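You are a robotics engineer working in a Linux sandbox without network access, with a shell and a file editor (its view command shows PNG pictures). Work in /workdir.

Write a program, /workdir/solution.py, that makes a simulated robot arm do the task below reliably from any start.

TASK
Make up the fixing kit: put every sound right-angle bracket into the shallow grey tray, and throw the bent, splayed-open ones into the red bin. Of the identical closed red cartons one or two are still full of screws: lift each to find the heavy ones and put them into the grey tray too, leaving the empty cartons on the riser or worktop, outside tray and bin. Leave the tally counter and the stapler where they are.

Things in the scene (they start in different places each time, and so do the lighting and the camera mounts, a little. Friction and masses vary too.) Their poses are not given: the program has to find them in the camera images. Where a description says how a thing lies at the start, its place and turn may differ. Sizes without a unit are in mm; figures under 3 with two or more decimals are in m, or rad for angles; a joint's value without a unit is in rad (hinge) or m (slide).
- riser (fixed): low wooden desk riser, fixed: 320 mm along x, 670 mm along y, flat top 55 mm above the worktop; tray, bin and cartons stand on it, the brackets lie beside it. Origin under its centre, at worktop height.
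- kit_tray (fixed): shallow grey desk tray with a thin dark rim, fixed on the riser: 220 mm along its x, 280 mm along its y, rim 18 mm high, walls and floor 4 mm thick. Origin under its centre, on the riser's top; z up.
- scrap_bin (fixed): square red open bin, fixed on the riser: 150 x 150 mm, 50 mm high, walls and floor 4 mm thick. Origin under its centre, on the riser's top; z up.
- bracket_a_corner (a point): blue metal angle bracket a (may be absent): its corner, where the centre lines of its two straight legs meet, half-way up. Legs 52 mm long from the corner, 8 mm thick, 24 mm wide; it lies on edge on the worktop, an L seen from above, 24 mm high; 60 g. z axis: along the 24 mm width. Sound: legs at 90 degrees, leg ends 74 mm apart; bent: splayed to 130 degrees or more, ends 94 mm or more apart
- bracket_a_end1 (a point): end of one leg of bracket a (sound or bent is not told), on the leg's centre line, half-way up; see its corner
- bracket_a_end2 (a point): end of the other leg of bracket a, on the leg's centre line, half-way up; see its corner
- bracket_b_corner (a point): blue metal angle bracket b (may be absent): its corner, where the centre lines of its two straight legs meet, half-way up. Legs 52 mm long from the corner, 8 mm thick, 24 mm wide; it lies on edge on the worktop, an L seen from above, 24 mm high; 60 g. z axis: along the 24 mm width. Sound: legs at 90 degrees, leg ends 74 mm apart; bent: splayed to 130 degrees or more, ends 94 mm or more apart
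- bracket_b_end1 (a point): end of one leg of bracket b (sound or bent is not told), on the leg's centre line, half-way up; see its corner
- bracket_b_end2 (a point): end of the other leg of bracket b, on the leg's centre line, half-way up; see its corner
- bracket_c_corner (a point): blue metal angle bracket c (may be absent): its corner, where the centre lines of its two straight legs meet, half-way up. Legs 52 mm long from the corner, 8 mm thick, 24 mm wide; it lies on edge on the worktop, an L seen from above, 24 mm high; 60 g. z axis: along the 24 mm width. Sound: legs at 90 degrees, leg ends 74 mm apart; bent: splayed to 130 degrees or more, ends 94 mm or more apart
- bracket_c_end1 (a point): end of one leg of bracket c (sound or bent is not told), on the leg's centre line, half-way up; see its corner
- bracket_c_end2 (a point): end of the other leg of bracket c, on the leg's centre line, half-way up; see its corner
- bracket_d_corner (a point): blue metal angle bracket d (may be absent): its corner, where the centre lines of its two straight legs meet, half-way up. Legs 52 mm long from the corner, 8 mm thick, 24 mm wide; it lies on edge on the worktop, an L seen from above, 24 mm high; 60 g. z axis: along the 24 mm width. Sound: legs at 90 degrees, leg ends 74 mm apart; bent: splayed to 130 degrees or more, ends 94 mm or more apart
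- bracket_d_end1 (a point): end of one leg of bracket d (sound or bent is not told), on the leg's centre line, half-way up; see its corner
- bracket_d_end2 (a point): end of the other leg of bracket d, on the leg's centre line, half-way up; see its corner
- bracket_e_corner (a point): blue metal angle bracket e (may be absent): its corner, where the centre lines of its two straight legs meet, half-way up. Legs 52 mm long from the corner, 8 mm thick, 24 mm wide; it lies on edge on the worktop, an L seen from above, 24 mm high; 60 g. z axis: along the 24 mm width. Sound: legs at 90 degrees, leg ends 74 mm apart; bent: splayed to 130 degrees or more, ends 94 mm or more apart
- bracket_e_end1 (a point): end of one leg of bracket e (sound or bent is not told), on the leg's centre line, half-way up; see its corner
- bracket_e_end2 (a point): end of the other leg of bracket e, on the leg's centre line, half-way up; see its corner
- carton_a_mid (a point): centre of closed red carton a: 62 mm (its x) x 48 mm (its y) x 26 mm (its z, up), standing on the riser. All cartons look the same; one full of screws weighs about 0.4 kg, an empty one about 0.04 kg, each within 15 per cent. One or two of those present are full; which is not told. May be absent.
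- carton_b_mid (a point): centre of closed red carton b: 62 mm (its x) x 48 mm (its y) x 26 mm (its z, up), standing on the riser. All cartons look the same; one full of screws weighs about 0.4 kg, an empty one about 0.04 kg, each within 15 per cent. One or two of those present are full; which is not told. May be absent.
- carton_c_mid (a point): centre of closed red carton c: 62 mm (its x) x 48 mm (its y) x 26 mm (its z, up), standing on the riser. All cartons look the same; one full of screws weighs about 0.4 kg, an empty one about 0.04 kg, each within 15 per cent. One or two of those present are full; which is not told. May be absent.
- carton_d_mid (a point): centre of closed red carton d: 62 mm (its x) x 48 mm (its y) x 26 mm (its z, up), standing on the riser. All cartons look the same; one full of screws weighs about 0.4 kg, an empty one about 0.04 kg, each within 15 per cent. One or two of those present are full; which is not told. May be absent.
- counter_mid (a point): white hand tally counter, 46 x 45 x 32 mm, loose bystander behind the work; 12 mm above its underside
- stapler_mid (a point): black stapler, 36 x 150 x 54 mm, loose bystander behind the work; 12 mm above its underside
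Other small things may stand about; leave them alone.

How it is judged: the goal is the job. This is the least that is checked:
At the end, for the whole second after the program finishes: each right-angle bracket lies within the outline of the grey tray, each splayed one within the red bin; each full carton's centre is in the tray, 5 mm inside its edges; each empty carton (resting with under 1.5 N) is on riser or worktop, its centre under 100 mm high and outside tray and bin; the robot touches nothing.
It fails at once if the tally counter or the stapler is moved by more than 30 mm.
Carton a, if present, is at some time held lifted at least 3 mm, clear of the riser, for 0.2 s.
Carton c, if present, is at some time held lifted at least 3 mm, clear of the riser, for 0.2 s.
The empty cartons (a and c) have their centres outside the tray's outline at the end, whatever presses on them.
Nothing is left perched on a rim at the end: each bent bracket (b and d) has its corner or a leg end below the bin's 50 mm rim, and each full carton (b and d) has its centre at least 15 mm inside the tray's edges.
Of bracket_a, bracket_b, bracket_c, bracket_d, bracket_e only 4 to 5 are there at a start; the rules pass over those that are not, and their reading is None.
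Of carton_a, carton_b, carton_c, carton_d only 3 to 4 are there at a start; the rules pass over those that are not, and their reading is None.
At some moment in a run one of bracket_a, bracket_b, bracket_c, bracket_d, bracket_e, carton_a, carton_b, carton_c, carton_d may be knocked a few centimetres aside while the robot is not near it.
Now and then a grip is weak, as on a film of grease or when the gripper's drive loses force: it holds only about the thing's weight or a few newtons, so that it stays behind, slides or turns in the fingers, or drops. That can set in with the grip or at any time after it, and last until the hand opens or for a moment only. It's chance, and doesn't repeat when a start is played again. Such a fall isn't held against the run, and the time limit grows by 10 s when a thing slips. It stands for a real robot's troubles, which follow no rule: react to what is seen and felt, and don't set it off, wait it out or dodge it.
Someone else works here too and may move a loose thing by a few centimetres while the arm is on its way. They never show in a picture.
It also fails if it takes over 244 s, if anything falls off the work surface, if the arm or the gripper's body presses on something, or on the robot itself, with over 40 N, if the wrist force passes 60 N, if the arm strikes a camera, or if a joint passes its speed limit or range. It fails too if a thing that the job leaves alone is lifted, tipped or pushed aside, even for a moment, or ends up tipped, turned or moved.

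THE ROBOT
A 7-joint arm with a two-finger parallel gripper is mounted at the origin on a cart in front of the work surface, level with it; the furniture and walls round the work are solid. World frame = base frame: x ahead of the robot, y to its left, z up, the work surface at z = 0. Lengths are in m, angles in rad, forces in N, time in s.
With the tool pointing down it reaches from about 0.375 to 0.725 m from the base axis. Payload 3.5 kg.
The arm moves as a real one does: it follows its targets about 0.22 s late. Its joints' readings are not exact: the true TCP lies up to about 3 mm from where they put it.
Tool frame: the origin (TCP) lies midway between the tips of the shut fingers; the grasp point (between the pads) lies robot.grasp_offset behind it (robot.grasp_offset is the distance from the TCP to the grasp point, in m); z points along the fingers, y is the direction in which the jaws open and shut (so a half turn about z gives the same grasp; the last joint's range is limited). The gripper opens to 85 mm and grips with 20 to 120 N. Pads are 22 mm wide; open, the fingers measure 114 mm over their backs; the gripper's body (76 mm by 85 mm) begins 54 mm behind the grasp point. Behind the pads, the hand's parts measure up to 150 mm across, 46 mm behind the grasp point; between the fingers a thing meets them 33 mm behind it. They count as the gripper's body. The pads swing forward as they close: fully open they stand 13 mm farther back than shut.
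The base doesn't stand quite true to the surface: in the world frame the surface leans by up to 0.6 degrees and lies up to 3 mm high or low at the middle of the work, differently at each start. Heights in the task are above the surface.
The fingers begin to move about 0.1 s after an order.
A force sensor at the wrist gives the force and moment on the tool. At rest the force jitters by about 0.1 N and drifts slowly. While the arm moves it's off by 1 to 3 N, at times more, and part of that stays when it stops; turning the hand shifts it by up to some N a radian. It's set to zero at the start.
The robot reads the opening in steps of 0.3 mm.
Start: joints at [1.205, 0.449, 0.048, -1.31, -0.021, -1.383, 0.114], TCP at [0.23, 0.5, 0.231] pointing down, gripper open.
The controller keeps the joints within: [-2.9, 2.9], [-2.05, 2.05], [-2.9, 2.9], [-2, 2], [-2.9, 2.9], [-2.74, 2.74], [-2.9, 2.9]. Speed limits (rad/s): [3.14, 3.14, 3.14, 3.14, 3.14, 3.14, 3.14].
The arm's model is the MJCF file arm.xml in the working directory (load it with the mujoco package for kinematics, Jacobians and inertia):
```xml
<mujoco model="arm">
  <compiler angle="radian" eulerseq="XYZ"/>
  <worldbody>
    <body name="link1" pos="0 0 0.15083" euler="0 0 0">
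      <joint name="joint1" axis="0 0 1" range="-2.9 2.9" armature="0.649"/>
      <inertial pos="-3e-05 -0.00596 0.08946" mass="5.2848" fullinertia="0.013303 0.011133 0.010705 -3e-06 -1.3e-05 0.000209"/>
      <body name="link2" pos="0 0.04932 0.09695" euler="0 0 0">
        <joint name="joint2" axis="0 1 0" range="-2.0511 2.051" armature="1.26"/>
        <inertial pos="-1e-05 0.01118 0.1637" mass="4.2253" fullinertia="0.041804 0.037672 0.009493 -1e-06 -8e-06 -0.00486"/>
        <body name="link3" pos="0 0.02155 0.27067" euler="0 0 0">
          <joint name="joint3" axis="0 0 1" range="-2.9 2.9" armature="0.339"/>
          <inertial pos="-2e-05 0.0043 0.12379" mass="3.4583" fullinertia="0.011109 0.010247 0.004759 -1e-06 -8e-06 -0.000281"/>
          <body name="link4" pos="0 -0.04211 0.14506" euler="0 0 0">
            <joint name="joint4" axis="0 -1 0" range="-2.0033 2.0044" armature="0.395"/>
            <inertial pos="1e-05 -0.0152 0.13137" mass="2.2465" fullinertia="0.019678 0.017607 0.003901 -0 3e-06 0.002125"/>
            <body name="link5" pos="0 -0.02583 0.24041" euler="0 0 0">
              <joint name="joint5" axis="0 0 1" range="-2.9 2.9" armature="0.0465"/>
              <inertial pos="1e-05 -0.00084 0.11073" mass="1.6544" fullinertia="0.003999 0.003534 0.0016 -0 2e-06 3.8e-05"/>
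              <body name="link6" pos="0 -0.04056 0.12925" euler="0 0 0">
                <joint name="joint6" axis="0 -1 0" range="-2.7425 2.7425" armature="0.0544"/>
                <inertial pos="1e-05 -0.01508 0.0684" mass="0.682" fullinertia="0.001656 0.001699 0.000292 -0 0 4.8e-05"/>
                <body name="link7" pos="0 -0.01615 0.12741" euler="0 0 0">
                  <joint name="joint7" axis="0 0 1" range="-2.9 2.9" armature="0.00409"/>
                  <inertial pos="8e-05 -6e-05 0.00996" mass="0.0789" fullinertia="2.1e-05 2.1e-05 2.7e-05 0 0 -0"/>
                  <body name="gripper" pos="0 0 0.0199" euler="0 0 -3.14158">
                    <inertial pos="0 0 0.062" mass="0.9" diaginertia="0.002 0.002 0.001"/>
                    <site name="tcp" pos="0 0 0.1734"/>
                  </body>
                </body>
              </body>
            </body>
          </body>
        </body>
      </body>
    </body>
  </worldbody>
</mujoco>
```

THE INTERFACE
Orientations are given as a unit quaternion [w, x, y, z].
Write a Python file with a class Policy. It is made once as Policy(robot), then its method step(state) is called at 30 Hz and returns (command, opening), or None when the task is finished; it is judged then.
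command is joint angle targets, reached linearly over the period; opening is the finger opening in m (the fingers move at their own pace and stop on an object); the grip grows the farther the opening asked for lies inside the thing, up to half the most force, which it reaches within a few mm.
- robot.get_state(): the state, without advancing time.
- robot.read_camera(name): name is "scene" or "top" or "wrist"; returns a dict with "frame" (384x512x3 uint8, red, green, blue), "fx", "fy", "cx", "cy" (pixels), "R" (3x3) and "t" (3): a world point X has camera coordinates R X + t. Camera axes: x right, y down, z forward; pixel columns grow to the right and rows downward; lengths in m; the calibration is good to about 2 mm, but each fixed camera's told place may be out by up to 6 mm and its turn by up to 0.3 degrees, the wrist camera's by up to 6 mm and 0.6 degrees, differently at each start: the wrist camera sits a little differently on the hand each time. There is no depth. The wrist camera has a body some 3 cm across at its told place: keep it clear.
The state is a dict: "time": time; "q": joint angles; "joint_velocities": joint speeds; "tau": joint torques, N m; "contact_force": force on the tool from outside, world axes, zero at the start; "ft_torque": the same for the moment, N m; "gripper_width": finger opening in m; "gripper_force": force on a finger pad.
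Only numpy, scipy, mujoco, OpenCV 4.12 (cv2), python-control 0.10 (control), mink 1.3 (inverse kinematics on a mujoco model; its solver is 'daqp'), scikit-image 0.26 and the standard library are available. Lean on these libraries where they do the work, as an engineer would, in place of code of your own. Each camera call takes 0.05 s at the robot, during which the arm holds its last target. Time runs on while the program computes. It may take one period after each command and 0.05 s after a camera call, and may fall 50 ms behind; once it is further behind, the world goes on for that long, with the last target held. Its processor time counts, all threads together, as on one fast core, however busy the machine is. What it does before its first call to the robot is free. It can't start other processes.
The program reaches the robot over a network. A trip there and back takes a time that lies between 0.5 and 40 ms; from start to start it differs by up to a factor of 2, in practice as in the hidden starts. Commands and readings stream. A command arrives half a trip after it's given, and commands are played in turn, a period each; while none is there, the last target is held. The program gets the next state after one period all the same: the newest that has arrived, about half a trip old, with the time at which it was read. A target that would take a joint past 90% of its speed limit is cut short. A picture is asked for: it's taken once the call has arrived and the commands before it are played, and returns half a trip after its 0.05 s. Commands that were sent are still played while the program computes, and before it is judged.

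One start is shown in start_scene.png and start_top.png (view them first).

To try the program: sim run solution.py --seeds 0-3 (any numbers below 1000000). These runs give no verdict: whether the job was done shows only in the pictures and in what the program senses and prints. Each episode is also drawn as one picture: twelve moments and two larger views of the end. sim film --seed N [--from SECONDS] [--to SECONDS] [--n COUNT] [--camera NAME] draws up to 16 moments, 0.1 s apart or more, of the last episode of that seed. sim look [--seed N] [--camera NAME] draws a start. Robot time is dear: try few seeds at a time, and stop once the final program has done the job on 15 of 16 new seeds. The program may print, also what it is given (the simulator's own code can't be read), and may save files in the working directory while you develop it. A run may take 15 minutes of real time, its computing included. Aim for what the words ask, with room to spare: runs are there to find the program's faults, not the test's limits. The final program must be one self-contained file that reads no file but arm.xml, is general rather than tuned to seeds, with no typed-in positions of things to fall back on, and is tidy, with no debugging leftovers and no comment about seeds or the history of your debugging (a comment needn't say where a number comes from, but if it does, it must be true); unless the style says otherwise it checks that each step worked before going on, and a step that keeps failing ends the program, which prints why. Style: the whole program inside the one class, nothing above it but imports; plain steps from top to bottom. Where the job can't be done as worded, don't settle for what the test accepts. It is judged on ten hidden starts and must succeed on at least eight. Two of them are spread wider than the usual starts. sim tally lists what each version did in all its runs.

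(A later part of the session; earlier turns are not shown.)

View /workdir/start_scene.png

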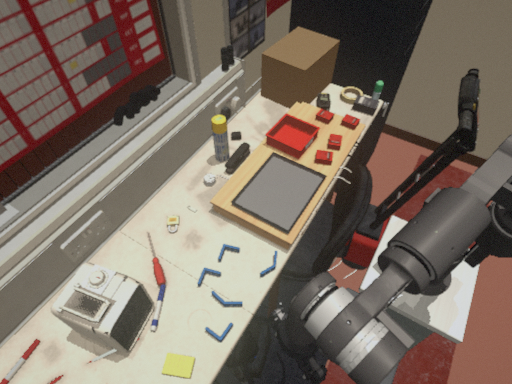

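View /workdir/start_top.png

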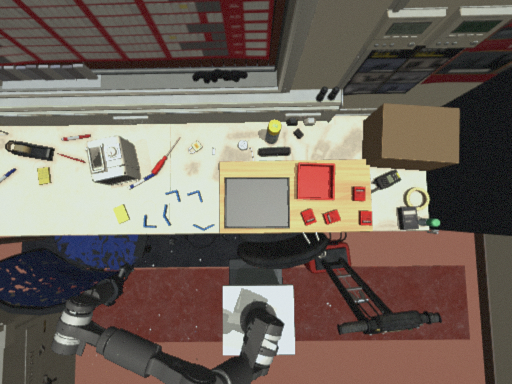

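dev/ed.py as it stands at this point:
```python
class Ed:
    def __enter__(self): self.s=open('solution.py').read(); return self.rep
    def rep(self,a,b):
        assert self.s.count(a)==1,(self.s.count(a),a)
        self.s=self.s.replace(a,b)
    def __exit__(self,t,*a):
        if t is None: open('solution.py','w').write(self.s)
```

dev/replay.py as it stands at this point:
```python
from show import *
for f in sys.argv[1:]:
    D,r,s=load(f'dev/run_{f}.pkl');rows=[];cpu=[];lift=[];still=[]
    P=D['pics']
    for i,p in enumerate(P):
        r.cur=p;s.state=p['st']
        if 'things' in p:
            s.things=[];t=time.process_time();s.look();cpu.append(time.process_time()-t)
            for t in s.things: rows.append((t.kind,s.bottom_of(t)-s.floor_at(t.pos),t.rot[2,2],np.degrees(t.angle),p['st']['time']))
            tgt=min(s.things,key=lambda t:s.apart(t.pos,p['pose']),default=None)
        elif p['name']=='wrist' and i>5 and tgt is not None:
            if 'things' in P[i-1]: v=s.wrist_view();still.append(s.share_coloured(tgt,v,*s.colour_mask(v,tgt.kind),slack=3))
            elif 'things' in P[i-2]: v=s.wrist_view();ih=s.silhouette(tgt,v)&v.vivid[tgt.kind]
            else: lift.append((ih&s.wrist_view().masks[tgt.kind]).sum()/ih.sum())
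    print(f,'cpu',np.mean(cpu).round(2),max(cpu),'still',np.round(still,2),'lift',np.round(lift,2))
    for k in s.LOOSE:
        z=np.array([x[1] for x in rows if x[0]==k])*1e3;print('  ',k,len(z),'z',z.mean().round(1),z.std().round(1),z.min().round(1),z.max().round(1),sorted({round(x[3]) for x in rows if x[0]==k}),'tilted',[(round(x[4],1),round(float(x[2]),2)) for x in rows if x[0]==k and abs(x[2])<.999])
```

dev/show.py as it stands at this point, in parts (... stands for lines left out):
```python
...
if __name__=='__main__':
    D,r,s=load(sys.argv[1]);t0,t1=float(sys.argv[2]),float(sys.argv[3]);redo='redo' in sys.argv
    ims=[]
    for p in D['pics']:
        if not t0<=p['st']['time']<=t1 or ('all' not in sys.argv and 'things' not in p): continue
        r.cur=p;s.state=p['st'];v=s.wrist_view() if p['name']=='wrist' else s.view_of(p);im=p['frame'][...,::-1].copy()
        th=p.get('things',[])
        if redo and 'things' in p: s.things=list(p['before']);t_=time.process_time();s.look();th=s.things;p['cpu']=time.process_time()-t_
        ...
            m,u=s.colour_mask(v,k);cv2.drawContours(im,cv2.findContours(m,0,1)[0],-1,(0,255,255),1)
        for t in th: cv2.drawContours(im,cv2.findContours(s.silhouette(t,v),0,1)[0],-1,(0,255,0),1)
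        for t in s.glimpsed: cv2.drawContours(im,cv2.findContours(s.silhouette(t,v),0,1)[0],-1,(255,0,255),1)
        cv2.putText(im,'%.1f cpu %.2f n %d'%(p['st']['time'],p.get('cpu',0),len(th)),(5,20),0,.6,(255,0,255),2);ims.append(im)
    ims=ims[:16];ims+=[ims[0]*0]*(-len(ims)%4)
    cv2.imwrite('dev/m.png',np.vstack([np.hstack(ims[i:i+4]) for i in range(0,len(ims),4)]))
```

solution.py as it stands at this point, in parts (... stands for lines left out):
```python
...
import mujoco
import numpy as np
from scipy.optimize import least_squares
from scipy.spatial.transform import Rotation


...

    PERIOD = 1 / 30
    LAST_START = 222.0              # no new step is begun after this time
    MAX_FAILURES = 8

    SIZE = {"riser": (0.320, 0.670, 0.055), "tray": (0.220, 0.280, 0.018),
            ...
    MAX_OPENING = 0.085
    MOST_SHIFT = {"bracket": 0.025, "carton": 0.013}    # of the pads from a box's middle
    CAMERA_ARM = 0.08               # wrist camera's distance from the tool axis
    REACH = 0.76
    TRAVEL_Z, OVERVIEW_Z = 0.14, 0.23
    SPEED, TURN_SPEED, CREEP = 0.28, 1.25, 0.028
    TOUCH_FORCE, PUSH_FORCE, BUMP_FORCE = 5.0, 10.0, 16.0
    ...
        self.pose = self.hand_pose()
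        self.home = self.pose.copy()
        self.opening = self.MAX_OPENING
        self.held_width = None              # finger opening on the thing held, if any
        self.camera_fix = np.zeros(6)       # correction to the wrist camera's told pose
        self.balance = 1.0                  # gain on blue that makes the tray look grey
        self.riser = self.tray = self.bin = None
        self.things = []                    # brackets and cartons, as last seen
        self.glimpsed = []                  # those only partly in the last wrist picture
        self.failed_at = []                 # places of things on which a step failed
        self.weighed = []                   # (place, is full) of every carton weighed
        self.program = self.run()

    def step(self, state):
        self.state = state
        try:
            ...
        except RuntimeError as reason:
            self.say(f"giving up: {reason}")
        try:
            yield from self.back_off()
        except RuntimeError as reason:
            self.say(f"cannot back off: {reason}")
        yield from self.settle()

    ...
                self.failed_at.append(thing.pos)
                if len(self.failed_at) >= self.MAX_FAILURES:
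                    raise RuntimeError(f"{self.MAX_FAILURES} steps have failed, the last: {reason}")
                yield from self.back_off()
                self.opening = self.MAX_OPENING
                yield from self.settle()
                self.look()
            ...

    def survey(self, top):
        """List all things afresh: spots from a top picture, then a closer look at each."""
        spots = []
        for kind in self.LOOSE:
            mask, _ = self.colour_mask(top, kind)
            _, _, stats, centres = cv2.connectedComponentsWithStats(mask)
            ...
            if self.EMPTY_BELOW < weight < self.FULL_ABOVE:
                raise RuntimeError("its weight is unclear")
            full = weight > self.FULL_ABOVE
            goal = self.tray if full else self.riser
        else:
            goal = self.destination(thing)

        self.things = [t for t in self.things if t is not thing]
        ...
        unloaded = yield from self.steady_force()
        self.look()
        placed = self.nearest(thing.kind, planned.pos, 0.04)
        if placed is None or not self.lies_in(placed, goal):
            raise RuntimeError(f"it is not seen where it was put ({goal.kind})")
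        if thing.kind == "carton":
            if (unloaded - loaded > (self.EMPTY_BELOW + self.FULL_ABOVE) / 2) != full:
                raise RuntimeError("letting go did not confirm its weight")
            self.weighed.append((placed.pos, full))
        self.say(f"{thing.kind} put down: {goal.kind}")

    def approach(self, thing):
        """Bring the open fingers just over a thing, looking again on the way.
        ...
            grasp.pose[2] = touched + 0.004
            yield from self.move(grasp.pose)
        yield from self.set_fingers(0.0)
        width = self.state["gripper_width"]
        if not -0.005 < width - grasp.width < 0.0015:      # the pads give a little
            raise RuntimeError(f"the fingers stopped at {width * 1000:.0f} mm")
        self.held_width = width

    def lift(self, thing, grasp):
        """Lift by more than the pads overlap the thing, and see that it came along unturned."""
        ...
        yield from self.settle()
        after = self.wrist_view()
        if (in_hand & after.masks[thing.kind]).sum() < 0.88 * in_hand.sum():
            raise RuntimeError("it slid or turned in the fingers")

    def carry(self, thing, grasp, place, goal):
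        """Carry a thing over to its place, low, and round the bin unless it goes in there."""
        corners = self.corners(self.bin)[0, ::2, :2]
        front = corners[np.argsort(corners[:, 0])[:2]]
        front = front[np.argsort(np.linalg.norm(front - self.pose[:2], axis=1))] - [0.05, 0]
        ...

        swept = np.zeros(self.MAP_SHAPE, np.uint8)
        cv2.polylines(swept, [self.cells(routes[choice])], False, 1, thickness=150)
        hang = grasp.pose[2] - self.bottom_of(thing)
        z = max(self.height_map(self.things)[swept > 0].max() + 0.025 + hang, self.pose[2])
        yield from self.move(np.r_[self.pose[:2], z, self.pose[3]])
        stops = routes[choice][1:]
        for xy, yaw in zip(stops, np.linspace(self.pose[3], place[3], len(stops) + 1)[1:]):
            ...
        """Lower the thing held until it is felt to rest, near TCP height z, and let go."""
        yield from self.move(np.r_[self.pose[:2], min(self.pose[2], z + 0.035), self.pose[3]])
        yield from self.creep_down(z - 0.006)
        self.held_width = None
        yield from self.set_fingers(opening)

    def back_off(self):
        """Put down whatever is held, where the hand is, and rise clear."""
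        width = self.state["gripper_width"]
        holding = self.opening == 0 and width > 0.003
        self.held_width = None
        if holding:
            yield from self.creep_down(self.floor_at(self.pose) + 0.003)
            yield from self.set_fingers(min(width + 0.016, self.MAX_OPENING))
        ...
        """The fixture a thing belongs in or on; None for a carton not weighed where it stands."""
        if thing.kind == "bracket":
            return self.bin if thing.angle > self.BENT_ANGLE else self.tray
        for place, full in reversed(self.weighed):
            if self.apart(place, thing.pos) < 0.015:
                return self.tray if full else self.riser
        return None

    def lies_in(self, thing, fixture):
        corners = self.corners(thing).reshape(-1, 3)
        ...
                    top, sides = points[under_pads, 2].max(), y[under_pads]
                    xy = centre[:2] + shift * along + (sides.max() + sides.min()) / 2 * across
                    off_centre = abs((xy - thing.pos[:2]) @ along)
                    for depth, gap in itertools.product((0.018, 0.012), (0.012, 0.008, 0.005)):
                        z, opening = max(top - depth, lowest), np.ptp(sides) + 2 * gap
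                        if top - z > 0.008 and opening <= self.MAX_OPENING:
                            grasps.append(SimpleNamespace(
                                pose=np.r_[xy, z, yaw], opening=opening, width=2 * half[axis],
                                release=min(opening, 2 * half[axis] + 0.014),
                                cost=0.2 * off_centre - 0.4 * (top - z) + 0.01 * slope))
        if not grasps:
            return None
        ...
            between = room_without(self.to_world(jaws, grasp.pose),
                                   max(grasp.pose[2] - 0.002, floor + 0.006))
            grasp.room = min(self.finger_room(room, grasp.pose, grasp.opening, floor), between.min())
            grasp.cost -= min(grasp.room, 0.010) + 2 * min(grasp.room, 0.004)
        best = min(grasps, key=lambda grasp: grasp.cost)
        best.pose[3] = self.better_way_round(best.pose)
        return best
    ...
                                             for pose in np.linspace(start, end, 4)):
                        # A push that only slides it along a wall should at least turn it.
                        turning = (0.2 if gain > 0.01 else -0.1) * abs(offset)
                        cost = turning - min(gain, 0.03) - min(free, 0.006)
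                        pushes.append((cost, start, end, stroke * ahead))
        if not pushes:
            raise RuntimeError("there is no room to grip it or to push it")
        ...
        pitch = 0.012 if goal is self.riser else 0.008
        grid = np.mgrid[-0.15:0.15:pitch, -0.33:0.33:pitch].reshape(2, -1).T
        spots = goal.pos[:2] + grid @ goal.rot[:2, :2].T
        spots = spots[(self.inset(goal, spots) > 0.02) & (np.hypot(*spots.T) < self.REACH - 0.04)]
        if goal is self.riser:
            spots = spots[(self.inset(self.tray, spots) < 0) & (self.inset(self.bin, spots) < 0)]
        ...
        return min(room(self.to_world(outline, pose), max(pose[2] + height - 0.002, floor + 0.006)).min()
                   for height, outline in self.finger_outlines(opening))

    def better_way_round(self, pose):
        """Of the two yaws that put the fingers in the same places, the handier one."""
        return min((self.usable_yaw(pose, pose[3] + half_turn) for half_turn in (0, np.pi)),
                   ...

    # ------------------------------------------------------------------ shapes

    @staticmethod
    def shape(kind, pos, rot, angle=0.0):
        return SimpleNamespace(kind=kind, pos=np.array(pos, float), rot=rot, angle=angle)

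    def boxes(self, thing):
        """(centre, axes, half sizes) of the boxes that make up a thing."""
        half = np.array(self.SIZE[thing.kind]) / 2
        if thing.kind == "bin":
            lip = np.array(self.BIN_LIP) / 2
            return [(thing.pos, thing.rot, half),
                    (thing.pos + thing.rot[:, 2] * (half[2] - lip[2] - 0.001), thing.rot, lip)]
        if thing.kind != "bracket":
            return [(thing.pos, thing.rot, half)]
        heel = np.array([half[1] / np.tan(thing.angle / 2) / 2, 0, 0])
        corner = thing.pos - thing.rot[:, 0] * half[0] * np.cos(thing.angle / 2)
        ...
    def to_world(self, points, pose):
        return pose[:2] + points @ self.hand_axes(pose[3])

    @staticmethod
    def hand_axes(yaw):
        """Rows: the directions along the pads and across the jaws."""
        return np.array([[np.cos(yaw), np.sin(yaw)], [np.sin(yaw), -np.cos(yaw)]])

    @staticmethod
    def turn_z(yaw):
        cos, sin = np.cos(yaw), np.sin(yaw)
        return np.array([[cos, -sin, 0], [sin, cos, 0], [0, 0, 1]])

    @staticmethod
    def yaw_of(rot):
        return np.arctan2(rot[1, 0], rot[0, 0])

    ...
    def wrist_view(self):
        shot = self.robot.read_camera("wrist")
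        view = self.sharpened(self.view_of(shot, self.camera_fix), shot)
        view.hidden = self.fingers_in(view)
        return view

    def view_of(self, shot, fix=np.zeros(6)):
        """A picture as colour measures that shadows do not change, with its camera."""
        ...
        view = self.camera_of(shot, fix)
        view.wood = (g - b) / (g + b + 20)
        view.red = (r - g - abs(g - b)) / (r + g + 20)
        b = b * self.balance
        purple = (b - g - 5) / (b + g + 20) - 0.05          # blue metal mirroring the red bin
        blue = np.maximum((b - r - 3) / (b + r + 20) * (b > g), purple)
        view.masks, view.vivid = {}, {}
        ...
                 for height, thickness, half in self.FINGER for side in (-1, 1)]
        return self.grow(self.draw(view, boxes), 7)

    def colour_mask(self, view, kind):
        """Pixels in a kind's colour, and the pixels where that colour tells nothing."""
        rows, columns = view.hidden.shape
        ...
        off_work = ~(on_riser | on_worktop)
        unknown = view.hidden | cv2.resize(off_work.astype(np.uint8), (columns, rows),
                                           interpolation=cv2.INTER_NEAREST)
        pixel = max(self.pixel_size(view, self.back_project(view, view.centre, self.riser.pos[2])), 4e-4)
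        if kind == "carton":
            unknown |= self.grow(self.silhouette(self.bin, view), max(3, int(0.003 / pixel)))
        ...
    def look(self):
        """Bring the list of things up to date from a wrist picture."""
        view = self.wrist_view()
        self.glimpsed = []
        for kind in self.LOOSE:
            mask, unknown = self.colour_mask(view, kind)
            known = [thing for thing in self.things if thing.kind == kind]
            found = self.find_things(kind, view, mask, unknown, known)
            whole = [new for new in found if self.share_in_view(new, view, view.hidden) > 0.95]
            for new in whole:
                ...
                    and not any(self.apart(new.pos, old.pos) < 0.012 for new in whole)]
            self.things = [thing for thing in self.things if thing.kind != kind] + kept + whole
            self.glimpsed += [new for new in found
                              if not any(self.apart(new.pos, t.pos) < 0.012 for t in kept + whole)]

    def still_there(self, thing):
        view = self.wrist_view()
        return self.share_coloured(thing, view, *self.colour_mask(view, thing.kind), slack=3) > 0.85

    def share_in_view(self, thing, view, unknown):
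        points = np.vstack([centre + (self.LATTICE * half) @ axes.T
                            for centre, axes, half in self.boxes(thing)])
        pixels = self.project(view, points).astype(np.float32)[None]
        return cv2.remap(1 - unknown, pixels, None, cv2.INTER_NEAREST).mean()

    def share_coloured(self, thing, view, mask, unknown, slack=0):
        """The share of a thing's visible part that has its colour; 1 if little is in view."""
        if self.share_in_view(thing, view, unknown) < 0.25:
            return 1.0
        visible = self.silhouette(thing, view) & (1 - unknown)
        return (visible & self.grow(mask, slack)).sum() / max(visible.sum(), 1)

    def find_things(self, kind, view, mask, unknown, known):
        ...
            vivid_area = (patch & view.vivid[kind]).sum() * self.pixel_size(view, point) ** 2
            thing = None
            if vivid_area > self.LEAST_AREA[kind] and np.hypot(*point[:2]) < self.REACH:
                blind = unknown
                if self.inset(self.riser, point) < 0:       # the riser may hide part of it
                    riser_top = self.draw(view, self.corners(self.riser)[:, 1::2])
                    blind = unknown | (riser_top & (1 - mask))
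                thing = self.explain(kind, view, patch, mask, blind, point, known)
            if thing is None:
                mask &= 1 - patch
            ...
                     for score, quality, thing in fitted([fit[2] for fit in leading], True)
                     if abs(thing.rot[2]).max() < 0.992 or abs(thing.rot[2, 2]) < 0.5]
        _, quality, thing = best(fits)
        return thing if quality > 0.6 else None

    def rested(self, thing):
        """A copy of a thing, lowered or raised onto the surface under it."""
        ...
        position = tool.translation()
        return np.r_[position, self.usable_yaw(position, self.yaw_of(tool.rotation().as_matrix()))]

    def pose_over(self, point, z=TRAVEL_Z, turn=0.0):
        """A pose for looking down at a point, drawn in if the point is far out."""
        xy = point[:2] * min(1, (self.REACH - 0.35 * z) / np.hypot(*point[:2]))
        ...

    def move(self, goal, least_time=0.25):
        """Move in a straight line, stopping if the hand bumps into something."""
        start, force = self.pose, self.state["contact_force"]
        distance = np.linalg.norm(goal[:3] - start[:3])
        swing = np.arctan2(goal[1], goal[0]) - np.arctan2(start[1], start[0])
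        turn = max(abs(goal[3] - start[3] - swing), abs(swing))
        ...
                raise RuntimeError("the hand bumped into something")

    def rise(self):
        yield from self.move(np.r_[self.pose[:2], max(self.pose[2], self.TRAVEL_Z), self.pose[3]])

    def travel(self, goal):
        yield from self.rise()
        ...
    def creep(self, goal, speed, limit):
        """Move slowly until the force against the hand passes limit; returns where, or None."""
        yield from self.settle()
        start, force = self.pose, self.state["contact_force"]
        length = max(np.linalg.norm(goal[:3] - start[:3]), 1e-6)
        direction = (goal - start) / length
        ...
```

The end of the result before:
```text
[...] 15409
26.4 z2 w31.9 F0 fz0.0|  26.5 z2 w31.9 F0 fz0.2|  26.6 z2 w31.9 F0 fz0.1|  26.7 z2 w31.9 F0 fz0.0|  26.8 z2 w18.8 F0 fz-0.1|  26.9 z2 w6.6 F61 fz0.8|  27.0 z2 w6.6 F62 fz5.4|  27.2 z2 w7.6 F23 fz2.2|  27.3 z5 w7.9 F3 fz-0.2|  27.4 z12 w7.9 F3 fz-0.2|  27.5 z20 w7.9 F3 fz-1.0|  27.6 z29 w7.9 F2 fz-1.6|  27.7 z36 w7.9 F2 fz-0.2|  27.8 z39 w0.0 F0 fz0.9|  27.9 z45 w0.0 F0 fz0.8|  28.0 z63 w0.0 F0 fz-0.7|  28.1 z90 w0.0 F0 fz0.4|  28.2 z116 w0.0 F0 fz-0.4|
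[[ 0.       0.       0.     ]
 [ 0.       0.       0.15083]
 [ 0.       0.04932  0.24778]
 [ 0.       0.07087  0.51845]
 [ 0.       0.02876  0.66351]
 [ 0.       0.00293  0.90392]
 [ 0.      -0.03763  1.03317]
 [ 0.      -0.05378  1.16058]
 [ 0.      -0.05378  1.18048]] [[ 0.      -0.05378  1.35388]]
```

```bash
cd /workdir; cat > dev/e5.py <<'E'
from ed import Ed
def between(a,b):
    s=open('solution.py').read(); i=s.index(a); return s[i:s.index(b,i)]
with Ed() as rep:
    rep('from scipy.spatial.transform','from scipy.spatial import KDTree\nfrom scipy.spatial.transform')
    rep('MAX_FAILURES = 8','MAX_FAILURES = 10')
    rep('    REACH = 0.76\n','''    REACH = 0.785                   # things farther from the base axis are no part of the job
    FIRM_GRIP = 20.0                # least pad force on which a thing is carried
''')
    rep('''        self.failed_at = [] ''','''        self.clutter = None                 # points on anything else in that picture
        self.failed_at = [] ''')
    rep('''        self.weighed = []                   # (place, is full) of every carton weighed
''','''        self.weighed = []                   # (place, fixture it belongs to) of cartons put down
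        self.full_carried = False
''')
    rep('''            goal = self.tray if full else self.riser
''','''            goal = self.tray if full else self.riser
            self.full_carried |= full
''')
    rep(between('        if placed is None or not','        self.say(f"{thing.kind} put down'),'''        if placed is None or not self.lies_in(placed, goal):
            raise RuntimeError(f"it is not seen where it was put ({goal.kind})")
        if thing.kind == "carton":
            confirmed = (unloaded - loaded > (self.EMPTY_BELOW + self.FULL_ABOVE) / 2) == full
            self.weighed.append((placed.pos, goal if confirmed else None))
            if not confirmed:
                raise RuntimeError("letting go did not confirm its weight")
''')
    rep('''        for place, full in reversed(self.weighed):
            if self.apart(place, thing.pos) < 0.015:
                return self.tray if full else self.riser
        return None
''','''        for place, goal in reversed(self.weighed):
            if self.apart(place, thing.pos) < 0.015:
                return goal
        if self.full_carried and self.lies_in(thing, self.tray):
            return self.tray        # only full ones are ever carried over the tray
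        return None
''')
    rep('''            raise RuntimeError("it slid or turned in the fingers")
''','''            raise RuntimeError("it slid or turned in the fingers")
        if self.state["gripper_force"] < self.FIRM_GRIP:
            raise RuntimeError("the grip is too weak to carry it")
''')
    rep(between('        corners = self.corners(self.bin)[0, ::2, :2]','        hang = grasp'),'''        radius = np.linalg.norm(self.footprint(thing) - grasp.pose[:2], axis=1).max() + 0.004
        corners = self.corners(self.bin)[1, ::2, :2]
        front = corners[np.argsort(corners[:, 0])[:2]] - [radius + 0.003, 0]
        front = front[np.argsort(np.linalg.norm(front - self.pose[:2], axis=1))]
        routes = [np.array([self.pose[:2], *via, place[:2]])
                  for via in ([], front[:1], front[1:], front)]
        tracks = [np.vstack([np.linspace(a, b, 30) for a, b in zip(r, r[1:])]) for r in routes]
        clear = [goal is self.bin or self.inset(self.bin, track).max() < -0.03 for track in tracks]
        choice = clear.index(True) if any(clear) else 0

        swept = np.zeros(self.MAP_SHAPE, np.uint8)
        cv2.polylines(swept, [self.cells(routes[choice])], False, 1, thickness=int(2000 * radius))
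''')
    rep('''        z = max(self.height_map(self.things)[swept > 0].max() + 0.025 + hang, self.pose[2])
''','''        highest = self.height_map(self.things + self.glimpsed)[swept > 0].max()
        z = max(highest + 0.025 + hang, self.pose[2])
''')
    rep('''        width = self.state["gripper_width"]
        holding = self.opening == 0 and width > 0.003
        self.held_width = None
        if holding:
''','''        self.held_width = None
        yield from self.set_fingers(self.opening)
        width = self.state["gripper_width"]
        if self.opening == 0 and width > 0.003:
''')
    rep('''                yield from self.back_off()
                self.opening = self.MAX_OPENING
                yield from self.settle()
''','''                yield from self.back_off()
                yield from self.set_fingers(self.MAX_OPENING)
''')
    rep('''        spots = []
        for kind''','''        self.mark_surfaces(top)
        spots = []
        for kind''')
    rep('''                    for depth, gap in itertools.product((0.018, 0.012), (0.012, 0.008, 0.005)):
''','''                    for depth, gap in itertools.product((0.018, 0.013, 0.009), (0.012, 0.008, 0.005)):
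''')
    rep('''release=min(opening, 2 * half[axis] + 0.014),
''','''release=min(opening, 2 * half[axis] + 0.014), depth=top - z,
''')
    rep('''            grasp.cost -= min(grasp.room, 0.010) + 2 * min(grasp.room, 0.004)
''','''            grasp.cost += (self.on_clutter(grasp.pose, grasp.opening) * grasp.depth
                           - min(grasp.room, 0.010) - 2 * min(grasp.room, 0.004)
                           + 2 * self.apart(grasp.pose, self.within_reach(grasp.pose)))
''')
    rep('''                        cost = turning - min(gain, 0.03) - min(free, 0.006)
''','''                        cost = (turning - min(gain, 0.03) - min(free, 0.006)
                                + 0.03 * max(self.on_clutter(start, 0.0), self.on_clutter(end, 0.0)))
''')
    rep('''    def better_way_round''','''    def on_clutter(self, pose, opening):
        """1 if the fingertips would come down on something unknown, falling to 0 with room."""
        if self.clutter is None:
            return 0.0
        tips = self.to_world(self.finger_outlines(opening)[0][1], pose)
        return 1 - min(self.clutter.query(tips, distance_upper_bound=0.008)[0].min() / 0.008, 1)

    def better_way_round''')
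    rep('(np.hypot(*spots.T) < self.REACH - 0.04)','(np.hypot(*spots.T) < self.REACH - 0.06)')
    rep('''        view.hidden = self.fingers_in(view)
''','''        view.hidden = self.fingers_in(view)
        self.mark_surfaces(view)
''')
    rep('''        b = b * self.balance
''','''        view.warm = (r - b) / (r + b + 20)
        b = b * self.balance
''')
    rep(between('    def colour_mask','        pixel = max('),'''    def mark_surfaces(self, view):
        """Note which pixels show the riser's top, the worktop, and the floor in front."""
        rows, columns = view.hidden.shape
        grid = np.dstack(np.meshgrid(np.arange(0, columns, 2) + 0.5, np.arange(0, rows, 2) + 0.5))
        high = self.inset(self.riser, self.back_project(view, grid, self.top_of(self.riser)))
        ground = self.back_project(view, grid, self.bottom_of(self.riser))
        behind_edge = self.from_edge(ground) > 0.008
        view.riser, view.worktop, view.floor = (
            cv2.resize(region.astype(np.uint8), (columns, rows), interpolation=cv2.INTER_NEAREST)
            for region in (high > -0.002,
                           behind_edge & (high < -0.006) & (self.inset(self.riser, ground) < -0.006),
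                           ~behind_edge & (high < 0.006)))

    def behind_riser(self, view, point, mask):
        """The pixels where the riser may hide part of a thing lying at a point."""
        return view.riser & (1 - mask) if self.inset(self.riser, point) < 0 else np.zeros_like(mask)

    def colour_mask(self, view, kind):
        """Pixels in a kind's colour, and the pixels where that colour tells nothing."""
        unknown = view.hidden | view.floor
''')
    rep('''        self.glimpsed = []
        for kind in self.LOOSE:
            mask, unknown = self.colour_mask(view, kind)
''','''        self.glimpsed = []
        coloured = np.zeros_like(view.hidden)
        for kind in self.LOOSE:
            mask, unknown = self.colour_mask(view, kind)
            coloured |= mask & view.vivid[kind]
''')
    rep('''for t in kept + whole)]
''','''for t in kept + whole)]
        self.clutter = self.find_clutter(view, coloured)

    def find_clutter(self, view, coloured):
        """A search tree of the points that show neither a bare surface nor a known thing."""
        worktop = (view.worktop & (1 - view.hidden)) > 0
        stray = coloured.copy()
        if worktop.sum() > 5000:
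            for measure in (view.warm, view.wood):
                stray |= worktop & (abs(measure - np.median(measure[worktop])) > 0.06)
        for thing in self.things + self.glimpsed:
            stray &= 1 - self.grow(self.silhouette(thing, view), 5)
        rows, columns = 3 * np.array(np.nonzero(1 - self.grow(1 - stray, 2)[::3, ::3]))
        z = np.where(view.riser[rows, columns], self.top_of(self.riser) + 0.02,
                     self.bottom_of(self.riser) + 0.006)
        points = self.back_project(view, np.c_[columns, rows], z[:, None])
        return KDTree(points[:, :2]) if len(points) else None
''')
    rep('''        if self.share_in_view(thing, view, unknown) < 0.25:
''','''        unknown = unknown | self.behind_riser(view, thing.pos, mask)
        if self.share_in_view(thing, view, unknown) < 0.25:
''')
    rep(between('                blind = unknown\n','                thing = self.explain'),'''                blind = unknown | self.behind_riser(view, point, mask)
''')
    rep('''        return thing if quality > 0.6 else None
''','''        in_a_heap = quality > 0.4 and self.share_coloured(thing, view, mask, unknown) > 0.97
        return thing if quality > 0.6 or in_a_heap else None
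''')
    rep(between('    def pose_over','    def over('),'''    @staticmethod
    def within_reach(pose):
        """A pose drawn in towards the base as far as is needed to keep the elbow bent."""
        stretch, wrist_over_shoulder = 0.777, pose[2] + 0.073
        radius = np.sqrt(stretch ** 2 - wrist_over_shoulder ** 2)
        return np.r_[pose[:2] * min(1, radius / np.hypot(*pose[:2])), pose[2:]]

    def pose_over(self, point, z=TRAVEL_Z, turn=0.0):
        """A pose for looking down at a point, drawn in if the point is far out."""
        xy = point[:2] * min(1, (0.76 - 0.35 * z) / np.hypot(*point[:2]))
        return np.r_[xy, z, np.arctan2(xy[1], xy[0]) + turn]

''')
    rep('''        start, force = self.pose, self.state["contact_force"]
        distance''','''        start, goal, force = self.pose, self.within_reach(goal), self.state["contact_force"]
        distance''')
    rep('''        start, force = self.pose, self.state["contact_force"]
        length''','''        start, goal, force = self.pose, self.within_reach(goal), self.state["contact_force"]
        length''')
    rep('''        yield from self.move(np.r_[self.pose[:2], max(self.pose[2], self.TRAVEL_Z), self.pose[3]])
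''','''        if self.pose[2] < self.TRAVEL_Z:
            yield from self.move(np.r_[self.pose[:2], self.TRAVEL_Z, self.pose[3]])
''')
E
python dev/e5.py; python - <<'E'
s=open('dev/show.py').read()
s=s.replace("else s.view_of(p);","else s.view_of(p);s.mark_surfaces(v);")
s=s.replace("        cv2.putText","""        if redo and s.clutter is not None:
            for q in s.project(v,np.c_[s.clutter.data,[s.floor_at(x)+.006 for x in s.clutter.data]]).astype(int): cv2.circle(im,tuple(q.tolist()),1,(255,255,0),-1)
        cv2.putText""")
s=s.replace("    for p in D['pics']:\n        if not t0","    for p in D['pics']:\n        if not t0")
open('dev/show.py','w').write(s)
E
python dev/show.py dev/run_04463.pkl 0 110 redo; cp dev/m.png dev/a.png; python dev/show.py dev/run_38268.pkl 27 90 redo; python dev/replay.py 78952 67751 04463 71635 | cut -c1-400
```

View /workdir/dev/a.png

View /workdir/dev/m.png

```text
78952 cpu 0.24 0.662237425 still [1.   1.   0.99 0.99 1.   0.99 0.99 1.   1.  ] lift [1.   1.   1.   1.   1.   0.99 0.91 1.   1.  ]
   bracket 33 z -1.5 1.7 -5.3 1.3 [88, 89, 90, 91, 92, 130, 131, 132, 137, 138, 140] tilted []
   carton 11 z 0.9 0.5 -0.2 1.7 [0] tilted []
67751 cpu 0.24 0.4932987999999998 still [1.   1.   0.96 0.97 1.   1.   1.   1.   1.   1.   1.   1.   1.   1.
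 1.  ] lift [1.   1.   0.99 0.99 0.99 1.   1.   0.99 1.  ]
   bracket 32 z 0.4 1.1 -1.7 2.6 [89, 90, 91, 130, 138, 139] tilted []
   carton 11 z -0.9 1.4 -3.0 1.1 [0] tilted []
04463 cpu 0.24 0.994563208999999 still [0.94 0.93 1.   1.   1.   1.   1.   1.   1.   1.   1.   1.   1.   1.
 1.   0.99 1.   1.   1.   1.   1.   1.   1.   1.  ] lift [1.   0.97 1.   1.   1.   1.   1.   1.  ]
   bracket 48 z -0.2 1.5 -6.6 1.3 [88, 89, 90, 91, 138, 139, 141, 156] tilted [(33.4, 0.95), (35.4, 0.98), (79.8, 0.97)]
   carton 32 z 0.4 3.6 -2.2 14.0 [0] tilted []
71635 cpu 0.2 1.0059901589999996 still [1. 1. 1. 1. 1. 1. 1. 1.] lift [1. 1. 1. 1. 1. 1. 1. 1.]
   bracket 21 z -2.4 1.4 -6.1 -0.1 [89, 90, 91, 92, 93, 129, 130, 137, 138] tilted [(97.3, 0.99)]
   carton 27 z -0.2 0.7 -2.2 1.1 [0] tilted []
```

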